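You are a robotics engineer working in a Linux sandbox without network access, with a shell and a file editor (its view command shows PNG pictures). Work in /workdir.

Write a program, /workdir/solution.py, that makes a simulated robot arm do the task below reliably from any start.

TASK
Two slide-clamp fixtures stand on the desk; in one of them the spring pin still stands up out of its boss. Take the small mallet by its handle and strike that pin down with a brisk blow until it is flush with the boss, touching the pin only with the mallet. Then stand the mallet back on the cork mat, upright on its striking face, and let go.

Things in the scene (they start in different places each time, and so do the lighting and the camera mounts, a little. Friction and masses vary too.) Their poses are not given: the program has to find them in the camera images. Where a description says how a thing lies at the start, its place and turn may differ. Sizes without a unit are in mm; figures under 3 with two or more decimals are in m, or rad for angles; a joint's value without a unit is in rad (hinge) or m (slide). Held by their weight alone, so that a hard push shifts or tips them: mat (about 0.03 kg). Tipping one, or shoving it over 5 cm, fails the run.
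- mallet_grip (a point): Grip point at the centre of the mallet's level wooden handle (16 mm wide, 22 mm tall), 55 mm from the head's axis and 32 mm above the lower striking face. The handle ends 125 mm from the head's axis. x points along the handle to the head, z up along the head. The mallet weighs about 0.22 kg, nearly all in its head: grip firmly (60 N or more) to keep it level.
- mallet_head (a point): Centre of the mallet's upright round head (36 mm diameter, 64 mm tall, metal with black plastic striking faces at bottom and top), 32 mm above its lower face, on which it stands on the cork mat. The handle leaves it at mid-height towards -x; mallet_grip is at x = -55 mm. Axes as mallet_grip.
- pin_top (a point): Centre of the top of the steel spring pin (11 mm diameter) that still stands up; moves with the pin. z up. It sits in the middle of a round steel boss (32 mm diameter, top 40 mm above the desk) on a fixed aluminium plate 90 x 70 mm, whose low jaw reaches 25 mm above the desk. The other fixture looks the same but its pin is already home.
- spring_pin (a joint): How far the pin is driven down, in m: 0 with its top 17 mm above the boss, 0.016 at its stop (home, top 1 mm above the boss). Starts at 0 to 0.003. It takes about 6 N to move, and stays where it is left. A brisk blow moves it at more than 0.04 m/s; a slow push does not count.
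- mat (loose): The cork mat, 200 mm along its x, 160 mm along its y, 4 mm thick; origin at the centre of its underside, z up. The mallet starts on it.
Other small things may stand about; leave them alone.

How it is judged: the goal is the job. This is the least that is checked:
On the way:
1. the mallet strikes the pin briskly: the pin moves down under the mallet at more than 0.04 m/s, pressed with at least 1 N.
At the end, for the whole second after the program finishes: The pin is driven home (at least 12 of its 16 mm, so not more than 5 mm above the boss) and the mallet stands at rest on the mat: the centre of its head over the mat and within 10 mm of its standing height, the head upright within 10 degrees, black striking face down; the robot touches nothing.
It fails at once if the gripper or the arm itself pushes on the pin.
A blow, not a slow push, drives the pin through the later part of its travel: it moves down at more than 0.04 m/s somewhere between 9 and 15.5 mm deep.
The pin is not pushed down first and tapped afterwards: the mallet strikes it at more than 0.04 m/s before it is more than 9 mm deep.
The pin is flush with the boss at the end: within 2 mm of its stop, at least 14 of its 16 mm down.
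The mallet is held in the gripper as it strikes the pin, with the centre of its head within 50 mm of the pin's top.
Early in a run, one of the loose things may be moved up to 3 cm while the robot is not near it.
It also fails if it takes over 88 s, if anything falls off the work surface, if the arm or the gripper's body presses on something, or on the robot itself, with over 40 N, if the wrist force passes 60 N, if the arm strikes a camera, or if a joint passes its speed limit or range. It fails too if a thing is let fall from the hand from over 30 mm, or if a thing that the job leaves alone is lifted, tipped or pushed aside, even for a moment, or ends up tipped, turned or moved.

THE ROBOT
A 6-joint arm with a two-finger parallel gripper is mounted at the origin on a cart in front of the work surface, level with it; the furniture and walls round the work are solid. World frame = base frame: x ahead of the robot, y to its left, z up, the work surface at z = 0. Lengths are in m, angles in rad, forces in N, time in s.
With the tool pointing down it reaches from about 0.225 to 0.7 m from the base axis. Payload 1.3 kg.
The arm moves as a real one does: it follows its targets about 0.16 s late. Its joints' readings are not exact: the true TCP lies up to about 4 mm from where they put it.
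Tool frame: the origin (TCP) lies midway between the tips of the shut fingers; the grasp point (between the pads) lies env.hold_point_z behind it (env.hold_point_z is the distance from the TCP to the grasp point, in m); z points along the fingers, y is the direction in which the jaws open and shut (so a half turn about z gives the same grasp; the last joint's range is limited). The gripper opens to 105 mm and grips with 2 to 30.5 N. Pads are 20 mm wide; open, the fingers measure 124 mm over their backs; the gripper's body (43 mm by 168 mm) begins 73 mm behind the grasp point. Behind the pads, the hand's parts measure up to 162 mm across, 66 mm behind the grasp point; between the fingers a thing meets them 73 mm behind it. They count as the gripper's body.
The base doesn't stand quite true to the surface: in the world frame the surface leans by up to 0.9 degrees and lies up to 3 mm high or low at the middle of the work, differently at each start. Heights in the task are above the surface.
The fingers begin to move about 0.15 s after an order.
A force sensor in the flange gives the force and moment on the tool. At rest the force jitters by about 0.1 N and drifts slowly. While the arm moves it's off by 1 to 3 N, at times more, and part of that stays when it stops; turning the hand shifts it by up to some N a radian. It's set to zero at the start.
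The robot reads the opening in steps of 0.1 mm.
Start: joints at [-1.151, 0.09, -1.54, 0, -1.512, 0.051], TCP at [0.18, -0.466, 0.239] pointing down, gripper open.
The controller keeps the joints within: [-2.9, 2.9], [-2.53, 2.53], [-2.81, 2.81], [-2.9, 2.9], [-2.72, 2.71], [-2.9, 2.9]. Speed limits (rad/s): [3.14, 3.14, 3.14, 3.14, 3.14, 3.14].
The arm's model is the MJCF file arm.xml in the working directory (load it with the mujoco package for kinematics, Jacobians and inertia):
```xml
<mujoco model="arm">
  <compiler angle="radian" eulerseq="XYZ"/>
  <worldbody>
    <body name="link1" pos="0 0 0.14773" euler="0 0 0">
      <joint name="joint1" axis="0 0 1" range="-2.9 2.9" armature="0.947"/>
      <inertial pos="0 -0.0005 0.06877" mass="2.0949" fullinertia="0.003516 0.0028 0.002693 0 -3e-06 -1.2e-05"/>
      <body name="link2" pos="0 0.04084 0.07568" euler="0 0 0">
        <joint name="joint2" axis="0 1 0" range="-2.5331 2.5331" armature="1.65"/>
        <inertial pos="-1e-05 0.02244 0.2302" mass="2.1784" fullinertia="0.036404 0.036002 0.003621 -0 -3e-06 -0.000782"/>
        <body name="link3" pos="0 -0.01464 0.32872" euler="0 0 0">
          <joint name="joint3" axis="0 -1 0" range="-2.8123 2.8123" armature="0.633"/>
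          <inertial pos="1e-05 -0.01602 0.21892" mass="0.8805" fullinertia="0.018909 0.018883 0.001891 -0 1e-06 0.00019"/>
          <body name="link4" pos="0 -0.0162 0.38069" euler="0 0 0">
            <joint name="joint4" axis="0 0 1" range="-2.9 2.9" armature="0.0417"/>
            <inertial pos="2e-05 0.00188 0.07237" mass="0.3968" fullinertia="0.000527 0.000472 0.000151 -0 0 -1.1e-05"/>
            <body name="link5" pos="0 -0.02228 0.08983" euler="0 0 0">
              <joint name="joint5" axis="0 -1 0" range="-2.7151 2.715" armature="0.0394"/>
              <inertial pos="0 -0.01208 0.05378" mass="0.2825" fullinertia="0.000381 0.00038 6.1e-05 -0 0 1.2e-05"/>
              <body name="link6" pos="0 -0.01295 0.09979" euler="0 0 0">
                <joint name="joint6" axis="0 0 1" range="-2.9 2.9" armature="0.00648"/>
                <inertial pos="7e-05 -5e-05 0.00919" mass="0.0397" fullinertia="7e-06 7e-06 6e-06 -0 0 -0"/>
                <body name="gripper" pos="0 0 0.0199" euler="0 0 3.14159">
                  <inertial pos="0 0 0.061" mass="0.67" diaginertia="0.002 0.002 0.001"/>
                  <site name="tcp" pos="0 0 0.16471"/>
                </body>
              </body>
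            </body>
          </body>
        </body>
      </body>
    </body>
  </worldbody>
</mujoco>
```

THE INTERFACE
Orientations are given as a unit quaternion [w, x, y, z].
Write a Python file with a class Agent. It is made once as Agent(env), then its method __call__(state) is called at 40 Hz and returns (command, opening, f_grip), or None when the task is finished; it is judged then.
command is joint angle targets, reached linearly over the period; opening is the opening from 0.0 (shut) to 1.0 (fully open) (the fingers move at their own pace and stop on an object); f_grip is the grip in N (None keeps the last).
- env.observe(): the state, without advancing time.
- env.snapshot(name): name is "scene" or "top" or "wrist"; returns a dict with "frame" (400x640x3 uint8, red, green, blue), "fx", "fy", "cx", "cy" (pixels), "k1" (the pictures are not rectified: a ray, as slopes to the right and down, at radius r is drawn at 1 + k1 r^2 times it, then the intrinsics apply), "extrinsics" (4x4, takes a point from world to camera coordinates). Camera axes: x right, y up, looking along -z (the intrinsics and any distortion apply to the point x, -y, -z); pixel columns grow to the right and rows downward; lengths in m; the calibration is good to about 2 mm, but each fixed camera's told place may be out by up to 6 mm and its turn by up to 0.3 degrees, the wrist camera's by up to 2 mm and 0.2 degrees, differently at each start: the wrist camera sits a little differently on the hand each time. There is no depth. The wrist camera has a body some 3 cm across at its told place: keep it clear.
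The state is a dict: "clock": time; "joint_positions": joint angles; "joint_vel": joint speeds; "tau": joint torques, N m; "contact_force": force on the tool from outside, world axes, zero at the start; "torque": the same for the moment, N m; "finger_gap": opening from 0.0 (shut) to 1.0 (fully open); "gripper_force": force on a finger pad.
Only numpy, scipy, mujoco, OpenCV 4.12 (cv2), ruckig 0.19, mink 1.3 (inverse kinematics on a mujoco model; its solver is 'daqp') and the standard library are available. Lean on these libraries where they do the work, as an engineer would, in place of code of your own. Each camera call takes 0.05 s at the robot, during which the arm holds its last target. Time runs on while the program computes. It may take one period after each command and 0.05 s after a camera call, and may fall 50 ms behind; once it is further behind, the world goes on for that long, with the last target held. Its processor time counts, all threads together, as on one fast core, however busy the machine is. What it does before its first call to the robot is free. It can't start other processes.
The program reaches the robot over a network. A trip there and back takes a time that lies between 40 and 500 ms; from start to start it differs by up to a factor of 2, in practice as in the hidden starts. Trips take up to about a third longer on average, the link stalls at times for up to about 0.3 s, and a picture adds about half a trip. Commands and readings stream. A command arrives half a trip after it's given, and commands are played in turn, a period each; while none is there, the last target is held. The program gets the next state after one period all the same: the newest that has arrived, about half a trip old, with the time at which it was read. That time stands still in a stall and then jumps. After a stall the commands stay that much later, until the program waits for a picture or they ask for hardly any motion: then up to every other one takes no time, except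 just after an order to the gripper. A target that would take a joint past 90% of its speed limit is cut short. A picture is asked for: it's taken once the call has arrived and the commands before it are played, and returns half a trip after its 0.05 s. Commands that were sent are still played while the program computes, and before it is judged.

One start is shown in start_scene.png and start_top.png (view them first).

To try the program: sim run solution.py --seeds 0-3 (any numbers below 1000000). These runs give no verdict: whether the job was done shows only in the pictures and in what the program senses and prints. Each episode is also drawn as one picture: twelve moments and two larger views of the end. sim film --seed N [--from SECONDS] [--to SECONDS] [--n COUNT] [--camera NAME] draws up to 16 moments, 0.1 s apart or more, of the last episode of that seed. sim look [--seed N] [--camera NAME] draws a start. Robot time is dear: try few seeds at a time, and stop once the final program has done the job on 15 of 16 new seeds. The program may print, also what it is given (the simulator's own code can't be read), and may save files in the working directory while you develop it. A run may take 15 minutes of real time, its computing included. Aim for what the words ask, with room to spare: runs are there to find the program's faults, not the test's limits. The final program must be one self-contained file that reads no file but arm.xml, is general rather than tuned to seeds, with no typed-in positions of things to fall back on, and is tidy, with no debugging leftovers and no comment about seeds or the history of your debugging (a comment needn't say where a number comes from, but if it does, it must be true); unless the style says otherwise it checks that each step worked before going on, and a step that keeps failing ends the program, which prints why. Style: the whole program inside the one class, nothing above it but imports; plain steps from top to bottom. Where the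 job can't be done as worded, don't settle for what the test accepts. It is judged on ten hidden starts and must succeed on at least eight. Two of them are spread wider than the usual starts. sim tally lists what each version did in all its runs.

View /workdir/start_scene.png

View /workdir/start_top.png

```bash
cd /workdir; ls -la; cat arm.xml; sim --help; sim run --help; sim look --help; sim film --help; nproc; python -V
```

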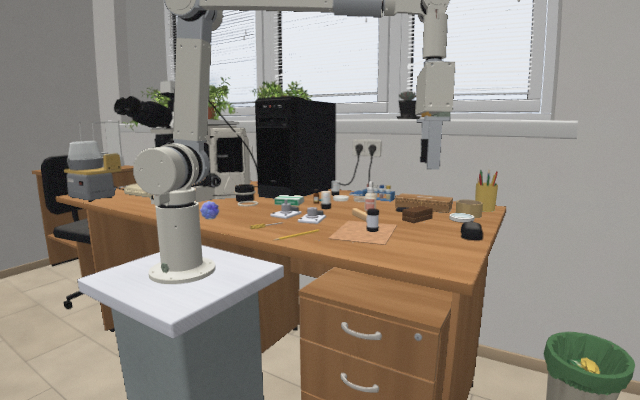

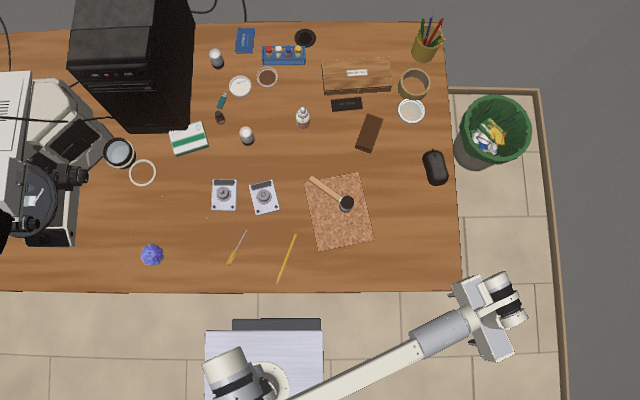

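```text
total 768
drwxr-xr-x  3 agent agent   4096 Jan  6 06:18 .
drwxr-xr-x 23 root  root    4096 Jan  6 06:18 ..
-rw-r--r--  1 agent agent   2062 Jan  1  1970 arm.xml
drwxr-xr-x  2 agent agent   4096 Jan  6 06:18 pics
-rw-r--r--  1 agent agent 384627 Jan  1  1970 start_scene.png
-rw-r--r--  1 agent agent 383315 Jan  1  1970 start_top.png
<mujoco model="arm">
  <compiler angle="radian" eulerseq="XYZ"/>
  <worldbody>
    <body name="link1" pos="0 0 0.14773" euler="0 0 0">
      <joint name="joint1" axis="0 0 1" range="-2.9 2.9" armature="0.947"/>
      <inertial pos="0 -0.0005 0.06877" mass="2.0949" fullinertia="0.003516 0.0028 0.002693 0 -3e-06 -1.2e-05"/>
      <body name="link2" pos="0 0.04084 0.07568" euler="0 0 0">
        <joint name="joint2" axis="0 1 0" range="-2.5331 2.5331" armature="1.65"/>
        <inertial pos="-1e-05 0.02244 0.2302" mass="2.1784" fullinertia="0.036404 0.036002 0.003621 -0 -3e-06 -0.000782"/>
        <body name="link3" pos="0 -0.01464 0.32872" euler="0 0 0">
          <joint name="joint3" axis="0 -1 0" range="-2.8123 2.8123" armature="0.633"/>
          <inertial pos="1e-05 -0.01602 0.21892" mass="0.8805" fullinertia="0.018909 0.018883 0.001891 -0 1e-06 0.00019"/>
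          <body name="link4" pos="0 -0.0162 0.38069" euler="0 0 0">
            <joint name="joint4" axis="0 0 1" range="-2.9 2.9" armature="0.0417"/>
            <inertial pos="2e-05 0.00188 0.07237" mass="0.3968" fullinertia="0.000527 0.000472 0.000151 -0 0 -1.1e-05"/>
            <body name="link5" pos="0 -0.02228 0.08983" euler="0 0 0">
              <joint name="joint5" axis="0 -1 0" range="-2.7151 2.715" armature="0.0394"/>
              <inertial pos="0 -0.01208 0.05378" mass="0.2825" fullinertia="0.000381 0.00038 6.1e-05 -0 0 1.2e-05"/>
              <body name="link6" pos="0 -0.01295 0.09979" euler="0 0 0">
                <joint name="joint6" axis="0 0 1" range="-2.9 2.9" armature="0.00648"/>
                <inertial pos="7e-05 -5e-05 0.00919" mass="0.0397" fullinertia="7e-06 7e-06 6e-06 -0 0 -0"/>
                <body name="gripper" pos="0 0 0.0199" euler="0 0 3.14159">
                  <inertial pos="0 0 0.061" mass="0.67" diaginertia="0.002 0.002 0.001"/>
                  <site name="tcp" pos="0 0 0.16471"/>
                </body>
              </body>
            </body>
          </body>
        </body>
      </body>
    </body>
  </worldbody>
</mujoco>usage: sim [-h] {run,look,film,tally} ...

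positional arguments:
  {run,look,film,tally}

options:
  -h, --help            show this help message and exit
usage: sim run [-h] [--seeds SEEDS] [--film] program

positional arguments:
  program

options:
  -h, --help     show this help message and exit
  --seeds SEEDS
  --film
usage: sim look [-h] [--seed SEED] [--camera CAMERA]

options:
  -h, --help       show this help message and exit
  --seed SEED
  --camera CAMERA
usage: sim film [-h] [--seed SEED] [--from START] [--to STOP] [--n N]
                [--camera CAMERA]

options:
  -h, --help       show this help message and exit
  --seed SEED
  --from START
  --to STOP
  --n N
  --camera CAMERA
4
Python 3.13.15
```

```bash
cd /workdir; for s in 0 1 2 3 4 5 6 7; do sim look --seed $s --camera top; done; sim look --seed 0 --camera wrist; ls pics; sim tally
```

```text
picture: /workdir/pics/look_1.png
picture: /workdir/pics/look_2.png
picture: /workdir/pics/look_3.png
picture: /workdir/pics/look_4.png
picture: /workdir/pics/look_5.png
picture: /workdir/pics/look_6.png
picture: /workdir/pics/look_7.png
picture: /workdir/pics/look_8.png
picture: /workdir/pics/look_9.png
look_1.png
look_2.png
look_3.png
look_4.png
look_5.png
look_6.png
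look_7.png
look_8.png
look_9.png
no runs yet
```

```bash
cd /workdir; python -c "
import cv2,numpy as np
I=[cv2.imread(f'pics/look_{i}.png') for i in range(1,10)]
print([i.shape for i in I])
I=[cv2.resize(i,(640,400)) for i in I]
cv2.imwrite('m.png',np.vstack([np.hstack(I[3*r:3*r+3]) for r in range(3)]))"
```

View /workdir/m.png

```text
[(400, 640, 3), (400, 640, 3), (400, 640, 3), (400, 640, 3), (400, 640, 3), (400, 640, 3), (400, 640, 3), (400, 640, 3), (400, 640, 3)]
```

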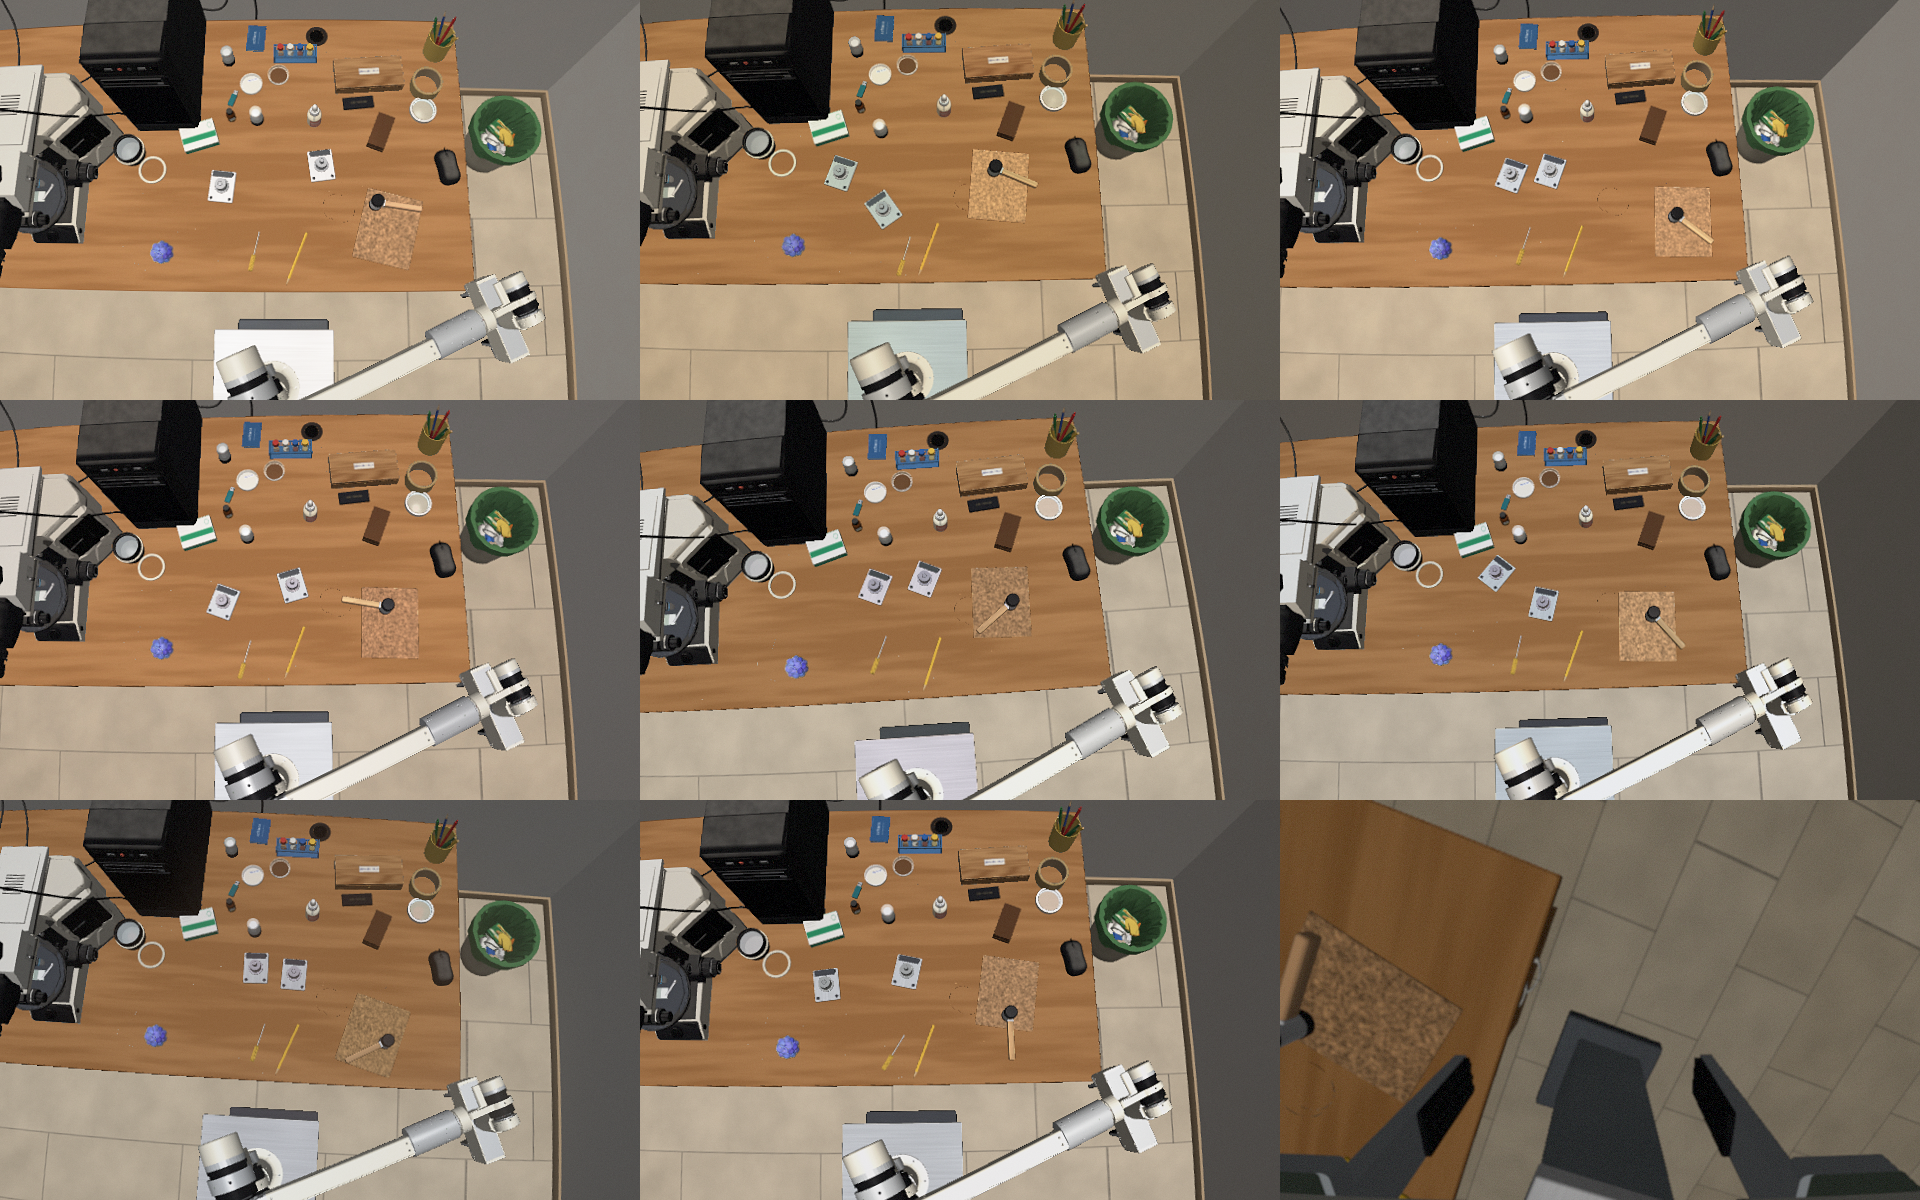

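```bash
cd /workdir; mkdir -p d; cat > p0.py <<'E'
import numpy as np, pickle, mujoco, time
class Agent:
    def __init__(s, env):
        s.env=env; s.g=s.run()
    def __call__(s, st):
        s.st=st
        return next(s.g,None)
    def run(s):
        env=s.env
        print(s.st, env.hold_point_z, [a for a in dir(env) if not a.startswith('_')])
        q=np.array(s.st['joint_positions'])
        out={}
        for n in ('top','scene','wrist'):
            out[n]=env.snapshot(n); print(n,{k:v for k,v in out[n].items() if k!='frame'}, env.observe()['clock'])
        m=mujoco.MjModel.from_xml_path('arm.xml'); d=mujoco.MjData(m); d.qpos[:]=q; mujoco.mj_kinematics(m,d)
        T=np.eye(4); T[:3,:3]=d.site_xmat[0].reshape(3,3); T[:3,3]=d.site_xpos[0]
        print(T.round(4)); print((np.linalg.inv(T)@np.linalg.inv(out['wrist']['extrinsics'])).round(4))
        for n in out: print(n,np.linalg.inv(out[n]['extrinsics']).round(3))
        pickle.dump(out,open('d/p0.pkl','wb'))
        yield q,1.0,None
E
sim run p0.py --seeds 0
```

```text
seed 0: ran (3.28 s)
  peaks (forces smoothed over 0.04 s; joint_speed as a share of its limit): {'wrist_N': 0.01, 'joint_speed': 0.0}
  printed:
    {'clock': 0.0, 'joint_positions': array([-1.15150744e+00,  9.09391027e-02, -1.53979729e+00,  1.22867986e-04,
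           -1.51150097e+00,  5.04736637e-02]), 'joint_vel': array([ 1.64123930e-03, -1.33947465e-03, -2.63193527e-03, -1.90035796e-03,
           -5.50092304e-03, -9.80933749e-05]), 'tau': array([-1.54897373e-02, -9.10910716e+00,  1.01834325e+01, -3.65657710e-01,
           -1.82382096e-03,  1.01645518e-02]), 'contact_force': array([0., 0., 0.]), 'torque': array([-5.05591664e-05, -7.11383624e-04,  4.30323352e-04]), 'gripper_force': 0.0, 'finger_gap': 1.00009518370455} 0.0115 ['Unreachable', 'hold_point_z', 'observe', 'snapshot']
    top {'fx': 494.27725690870415, 'fy': 494.27725690870415, 'cx': 302.63291618391844, 'cy': 205.25164818601368, 'k1': -0.12913541335437528, 'extrinsics': array([[-0.00430074, -0.99996449, -0.00724748, -0.07621472],
           [ 0.97758032, -0.00573001,  0.21048489, -0.48253949],
           [-0.21051894, -0.00617976,  0.97757025, -1.28061568],
           [ 0.        ,  0.        ,  0.        ,  1.        ]])} 0.3917
    scene {'fx': 365.1229121236909, 'fy': 365.1229121236909, 'cx': 325.90372533913626, 'cy': 198.74044624366607, 'k1': -0.08654459794841893, 'extrinsics': array([[ 0.49982143, -0.86524431, -0.03912565, -0.32107032],
           [ 0.20964159,  0.07702568,  0.97473968, -0.15117429],
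           [-0.84037429, -0.49539814,  0.21989028, -0.77779628],
           [ 0.        ,  0.        ,  0.        ,  1.        ]])} 1.025
    wrist {'fx': 336.8034716184449, 'fy': 336.8034716184449, 'cx': 323.05194610066195, 'cy': 204.19033208594337, 'k1': -0.045911771172796836, 'extrinsics': array([[-9.32700046e-01, -3.60652977e-01,  2.34085114e-04,
            -1.17971148e-02],
           [ 3.44443844e-01, -8.90972938e-01, -2.95847363e-01,
            -4.38520536e-01],
           [ 1.06906796e-01, -2.75856220e-01,  9.55235198e-01,
            -5.36204030e-01],
           [ 0.00000000e+00,  0.00000000e+00,  0.00000000e+00,
             1.00000000e+00]])} 1.6083
    [[ 3.605e-01 -9.328e-01 -2.000e-04  1.803e-01]
     [-9.328e-01 -3.605e-01  6.000e-04 -4.663e-01]
     [-7.000e-04 -1.000e-04 -1.000e+00  2.382e-01]
     [ 0.000e+00  0.000e+00  0.000e+00  1.000e+00]]
    [[ 2.000e-04  9.554e-01  2.952e-01  7.750e-02]
     [ 1.000e+00 -1.000e-04 -4.000e-04  1.160e-02]
     [-3.000e-04  2.952e-01 -9.554e-01 -1.443e-01]
     [ 0.000e+00  0.000e+00  0.000e+00  1.000e+00]]
    top [[-0.004  0.978 -0.211  0.202]
     [-1.    -0.006 -0.006 -0.087]
     [-0.007  0.21   0.978  1.353]
     [ 0.     0.     0.     1.   ]]
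    scene [[ 0.5    0.21  -0.84  -0.461]
     [-0.865  0.077 -0.495 -0.651]
     [-0.039  0.975  0.22   0.306]
     [ 0.     0.     0.     1.   ]]
    wrist [[-0.933  0.344  0.107  0.197]
     [-0.361 -0.891 -0.276 -0.543]
     [ 0.    -0.296  0.955  0.382]
     [ 0.     0.     0.     1.   ]]
seed 0 drawn, picture: /workdir/pics/film_1_0.png
1 run
```

```bash
cd /workdir; cat > u.py <<'E'
import numpy as np, cv2, pickle
def project(s,P):
    P=np.asarray(P,float); E=s['extrinsics']; c=P@E[:3,:3].T+E[:3,3]
    x=c[...,0]/-c[...,2]; y=c[...,1]/c[...,2]; k=1+s['k1']*(x*x+y*y)
    return np.stack([s['cx']+s['fx']*x*k,s['cy']+s['fy']*y*k],-1)
def ortho(s,c,half,z,res):
    xs=c[0]+np.arange(half[0],-half[0],-res); ys=c[1]+np.arange(half[1],-half[1],-res)
    X,Y=np.meshgrid(xs,ys,indexing='ij'); uv=project(s,np.stack([X,Y,np.full_like(X,z)],-1)).astype(np.float32)
    return cv2.remap(s['frame'],uv[...,0],uv[...,1],cv2.INTER_CUBIC)
E
python -c "
from u import *
o=pickle.load(open('d/p0.pkl','rb'))
cv2.imwrite('m.png',ortho(o['top'],(0.45,-0.05),(0.3,0.5),0.01,0.0007)[...,::-1])"
```

View /workdir/m.png

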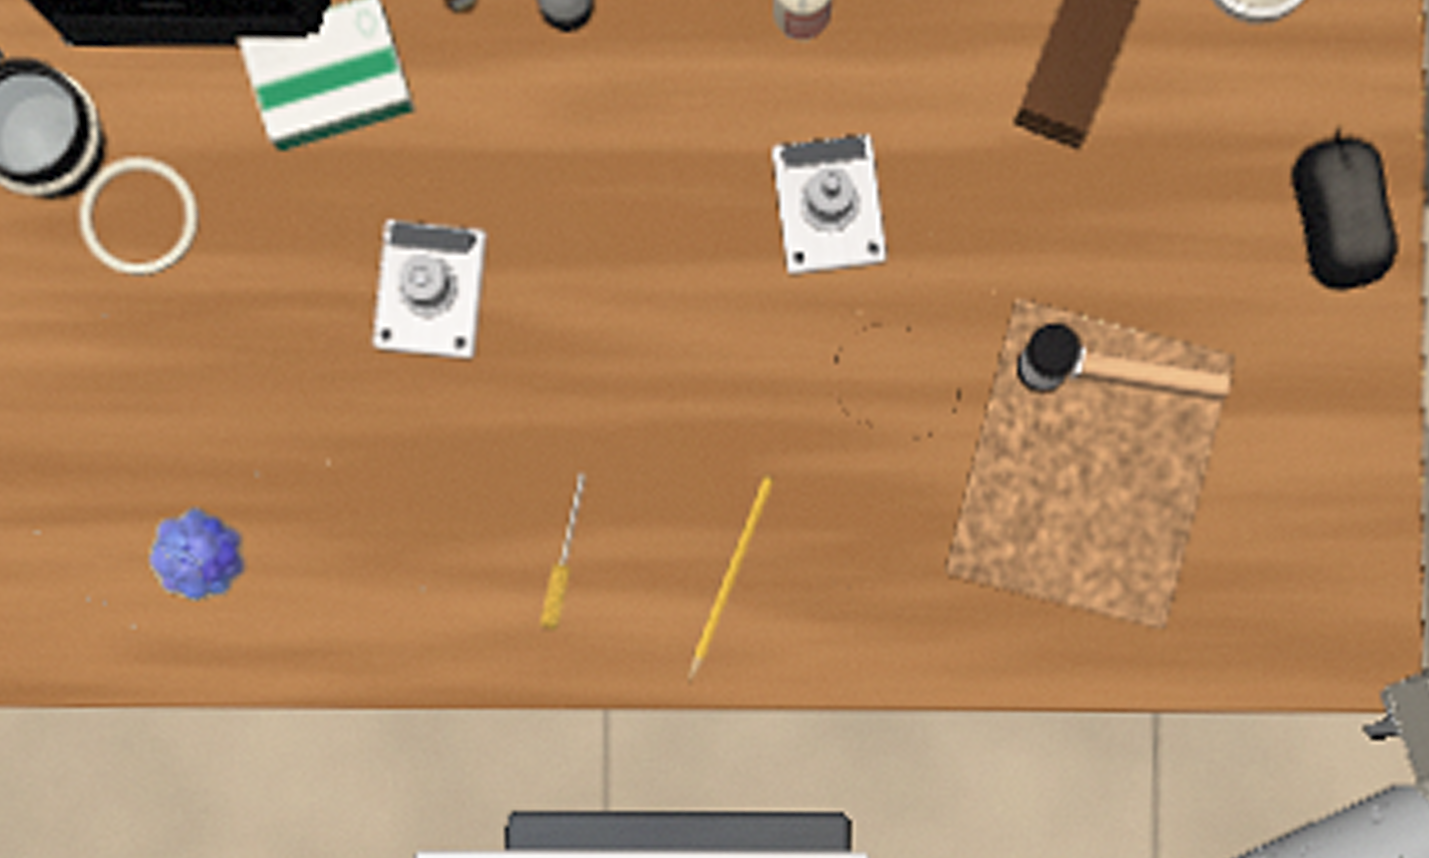

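```bash
cd /workdir; cat > base.txt <<'E'
import numpy as np, pickle, mujoco, mink, ruckig, cv2
from scipy.spatial.transform import Rotation as Rot
class Agent:
    DT=0.025
    def __init__(s, env):
        s.env=env; s.model=mujoco.MjModel.from_xml_path('arm.xml'); s.cfg=mink.Configuration(s.model)
        s.task=mink.FrameTask('tcp','site',1.0,0.3); s.lim=[mink.ConfigurationLimit(s.model)]
        s.data=mujoco.MjData(s.model); s.opening=1.0; s.force=30.5; s.log=[]; s.shots={}
        s.g=s.run()
    def __call__(s, st):
        s.st=st
        if next(s.g,'end')=='end': return None
        s.log.append((dict(st),s.pose.copy(),s.fk(st['joint_positions'])))
        return s.cfg.q.copy(),s.opening,s.force
    def fk(s,q):
        s.data.qpos[:]=q; mujoco.mj_kinematics(s.model,s.data); T=np.eye(4); T[:3,:3]=s.data.site_xmat[0].reshape(3,3); T[:3,3]=s.data.site_xpos[0]; return T
    def aim(s,p):
        s.pose=np.array(p,float); R=Rot.from_euler('ZYX',[p[3],p[4],np.pi]).as_matrix()
        s.task.set_target(mink.SE3.from_rotation_and_translation(mink.SO3.from_matrix(R),s.pose[:3]))
        for _ in range(2): s.cfg.integrate_inplace(mink.solve_ik(s.cfg,[s.task],s.DT,'daqp',1e-6,limits=s.lim),s.DT)
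    def move(s,p,v=0.35,a=1.0):
        i=ruckig.InputParameter(5); i.current_position=list(s.pose); i.target_position=list(p)
        i.max_velocity=[v]*3+[1.3,1]; i.max_acceleration=[a]*3+[4,4]; i.max_jerk=[a*10]*3+[40,40]; i.synchronization=ruckig.Synchronization.Phase
        tr=ruckig.Trajectory(5); ruckig.Ruckig(5).calculate(i,tr)
        for k in range(1,int(tr.duration/s.DT)+2):
            s.aim(tr.at_time(min(k*s.DT,tr.duration))[0]); yield
    def wait(s,t):
        for _ in range(int(t/s.DT)): yield
    def shot(s,key,cam='wrist'):
        yield from s.wait(0.4)
        p=s.env.snapshot(cam); yield
        p['T']=s.fk(s.st['joint_positions']); p['pose']=s.pose.copy(); p['t']=s.st['clock']; s.shots[key]=p
    def begin(s):
        s.cfg.update(np.array(s.st['joint_positions'])); T=s.fk(s.cfg.q); s.pose=np.r_[T[:3,3],np.arctan2(T[1,0],T[0,0]),0]
E
cat base.txt > p1.py; cat >> p1.py <<'E'
    def run(s):
        s.begin()
        yield from s.move([0.42,-0.2,0.22,-0.3,0])
        for n,c in (('B',(0.608,-0.130)),('A',(0.547,0.149))):
            yaw=np.arctan2(c[1],c[0]); ex=np.array([np.cos(yaw),np.sin(yaw)]); ey=np.array([-ex[1],ex[0]])
            for k,(a,b,z) in enumerate([(-0.04,-0.09,0.11),(-0.04,0.09,0.11),(-0.15,0,0.11)]):
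                yield from s.move([*(c+a*ex+b*ey),z,yaw,0]); yield from s.shot(n+str(k))
        c=np.array([0.492,-0.279]); yaw=1.41; ex=np.array([np.cos(yaw),np.sin(yaw)]); ey=np.array([-ex[1],ex[0]])
        yield from s.move([*s.pose[:2],0.2,s.pose[3],0])
        for k,(a,b,z) in enumerate([(-0.06,0,0.2),(-0.04,0,0.11)]):
            yield from s.move([*(c+a*ex+b*ey),z,yaw,0]); yield from s.shot('M'+str(k))
        pickle.dump((s.shots,s.log),open('d/p1.pkl','wb'))
E
sim run p1.py --seeds 0; python -c "
from u import *
S,L=pickle.load(open('d/p1.pkl','rb'))
I=[s['frame'][...,::-1] for s in S.values()]; I.append(I[0]*0)
for k,s in S.items(): print(k,s['t'],(s['T'][:3,3]-s['pose'][:3]).round(4),(np.linalg.inv(s['T'])@np.linalg.inv(s['extrinsics']))[:3,3].round(4))
cv2.imwrite('m.png',np.vstack([np.hstack(I[3*r:3*r+3]) for r in range(3)]))"
```

View /workdir/m.png

```text
seed 0: ran (19.38 s)
  peaks (forces smoothed over 0.04 s; joint_speed as a share of its limit): {'wrist_N': 1.05, 'joint_speed': 0.54}
seed 0 drawn, picture: /workdir/pics/film_2_0.png
1 run
B0 2.9333 [-0.      0.      0.0002] [ 0.0773  0.0119 -0.1449]
B1 4.9667 [-0.     -0.0002  0.    ] [ 0.0774  0.0121 -0.1443]
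B2 6.775 [ 0.0001  0.0001 -0.    ] [ 0.0778  0.0112 -0.1441]
A0 8.675 [-0.     -0.0002  0.    ] [ 0.0771  0.0121 -0.1444]
A1 10.675 [ 0.0001 -0.0002 -0.    ] [ 0.0774  0.012  -0.1443]
A2 12.4667 [ 0.0001  0.0002 -0.    ] [ 0.0778  0.0112 -0.1442]
M0 15.9417 [0.0001 0.0003 0.0002] [ 0.0776  0.0113 -0.1449]
M1 17.7333 [ 0.0001 -0.0001  0.0001] [ 0.0772  0.0118 -0.1447]
```

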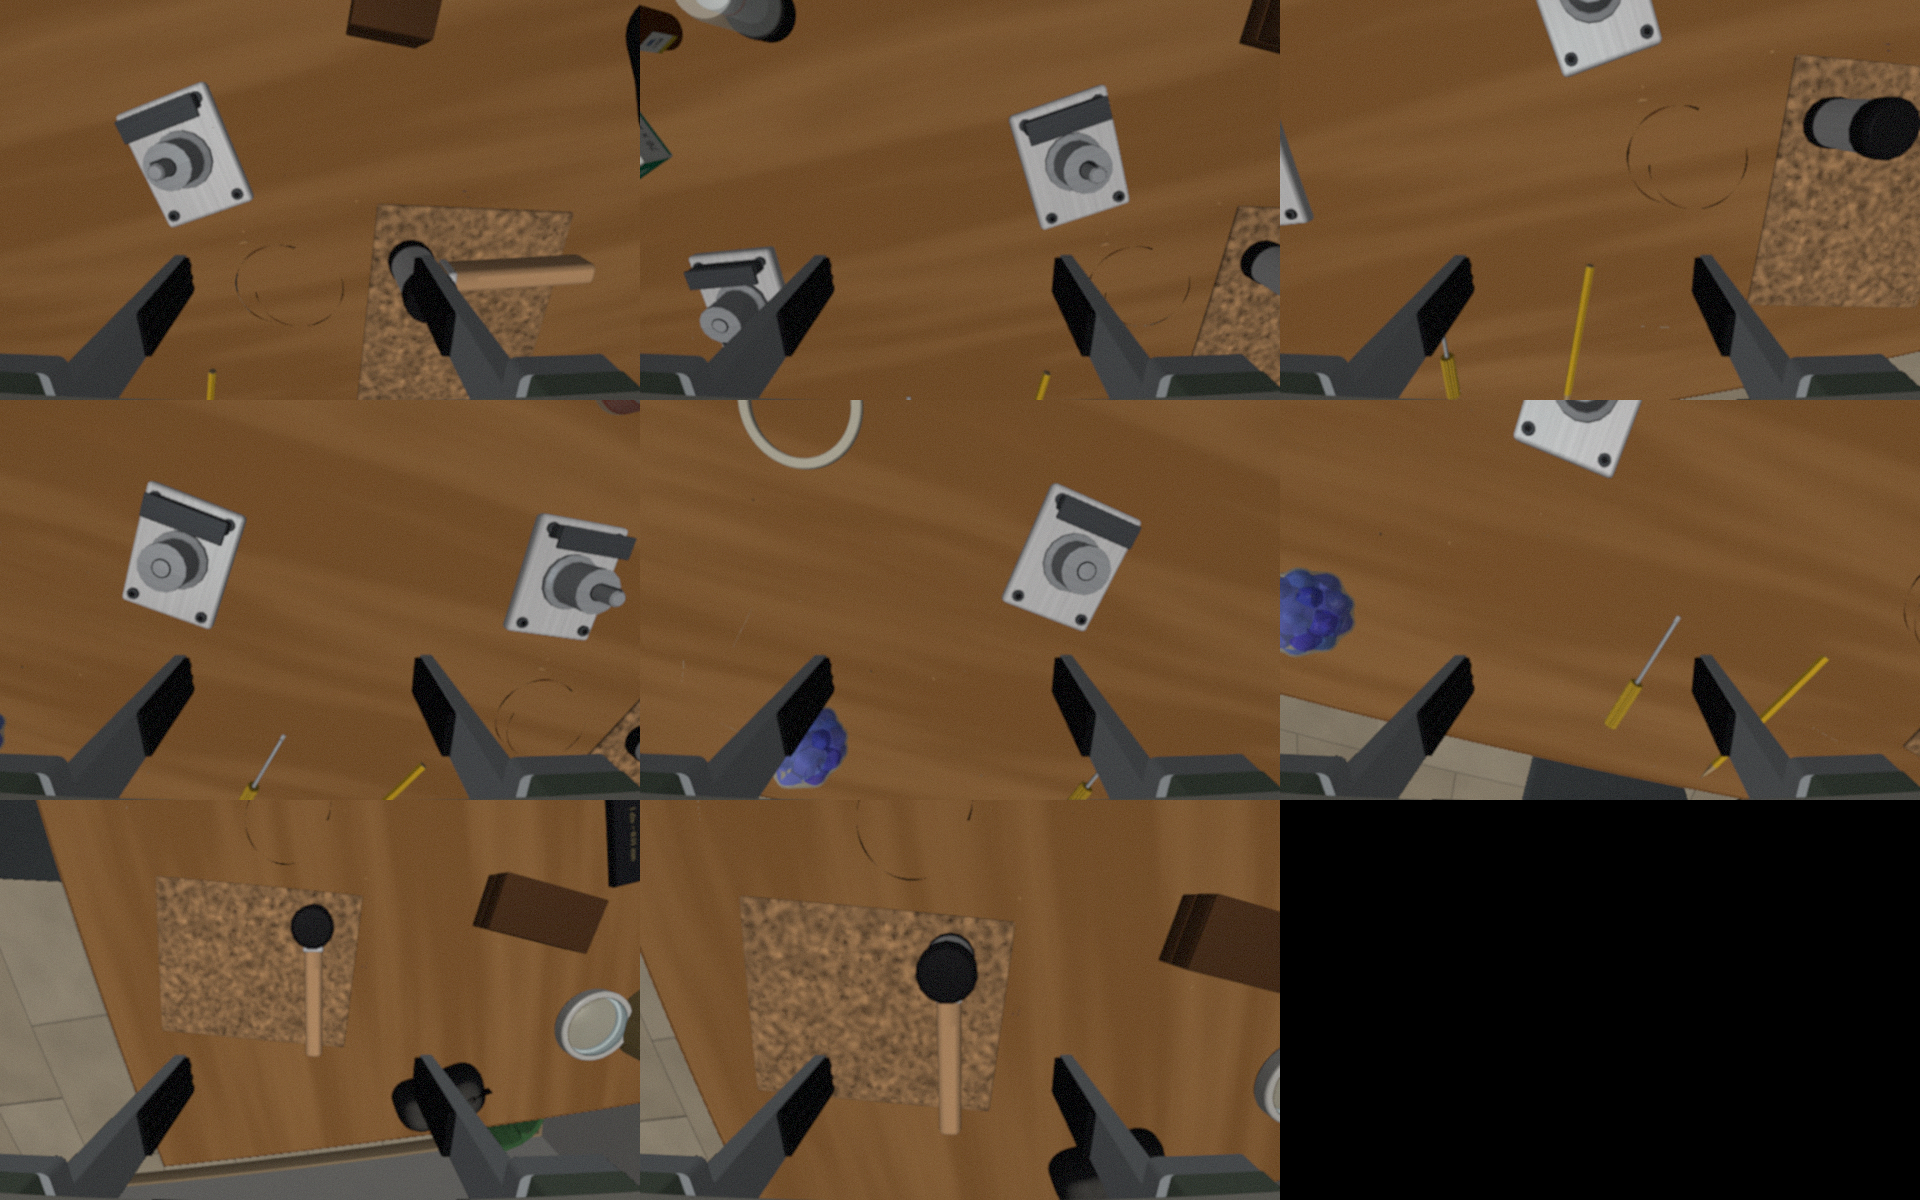

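```bash
cd /workdir; python -c "
from u import *
S,L=pickle.load(open('d/p1.pkl','rb'))
def cr(k,x,y): return cv2.resize(S[k]['frame'][y-80:y+80,x-80:x+80,::-1],None,fx=4,fy=4,interpolation=cv2.INTER_CUBIC)
I=[cr('B0',185,155),cr('B1',430,160),cr('M0',312,160),cr('A0',185,155),cr('A1',430,160),cr('M1',308,190)]
cv2.imwrite('m.png',cv2.convertScaleAbs(np.vstack([np.hstack(I[3*r:3*r+3]) for r in range(2)]),alpha=1.3))"
```

View /workdir/m.png

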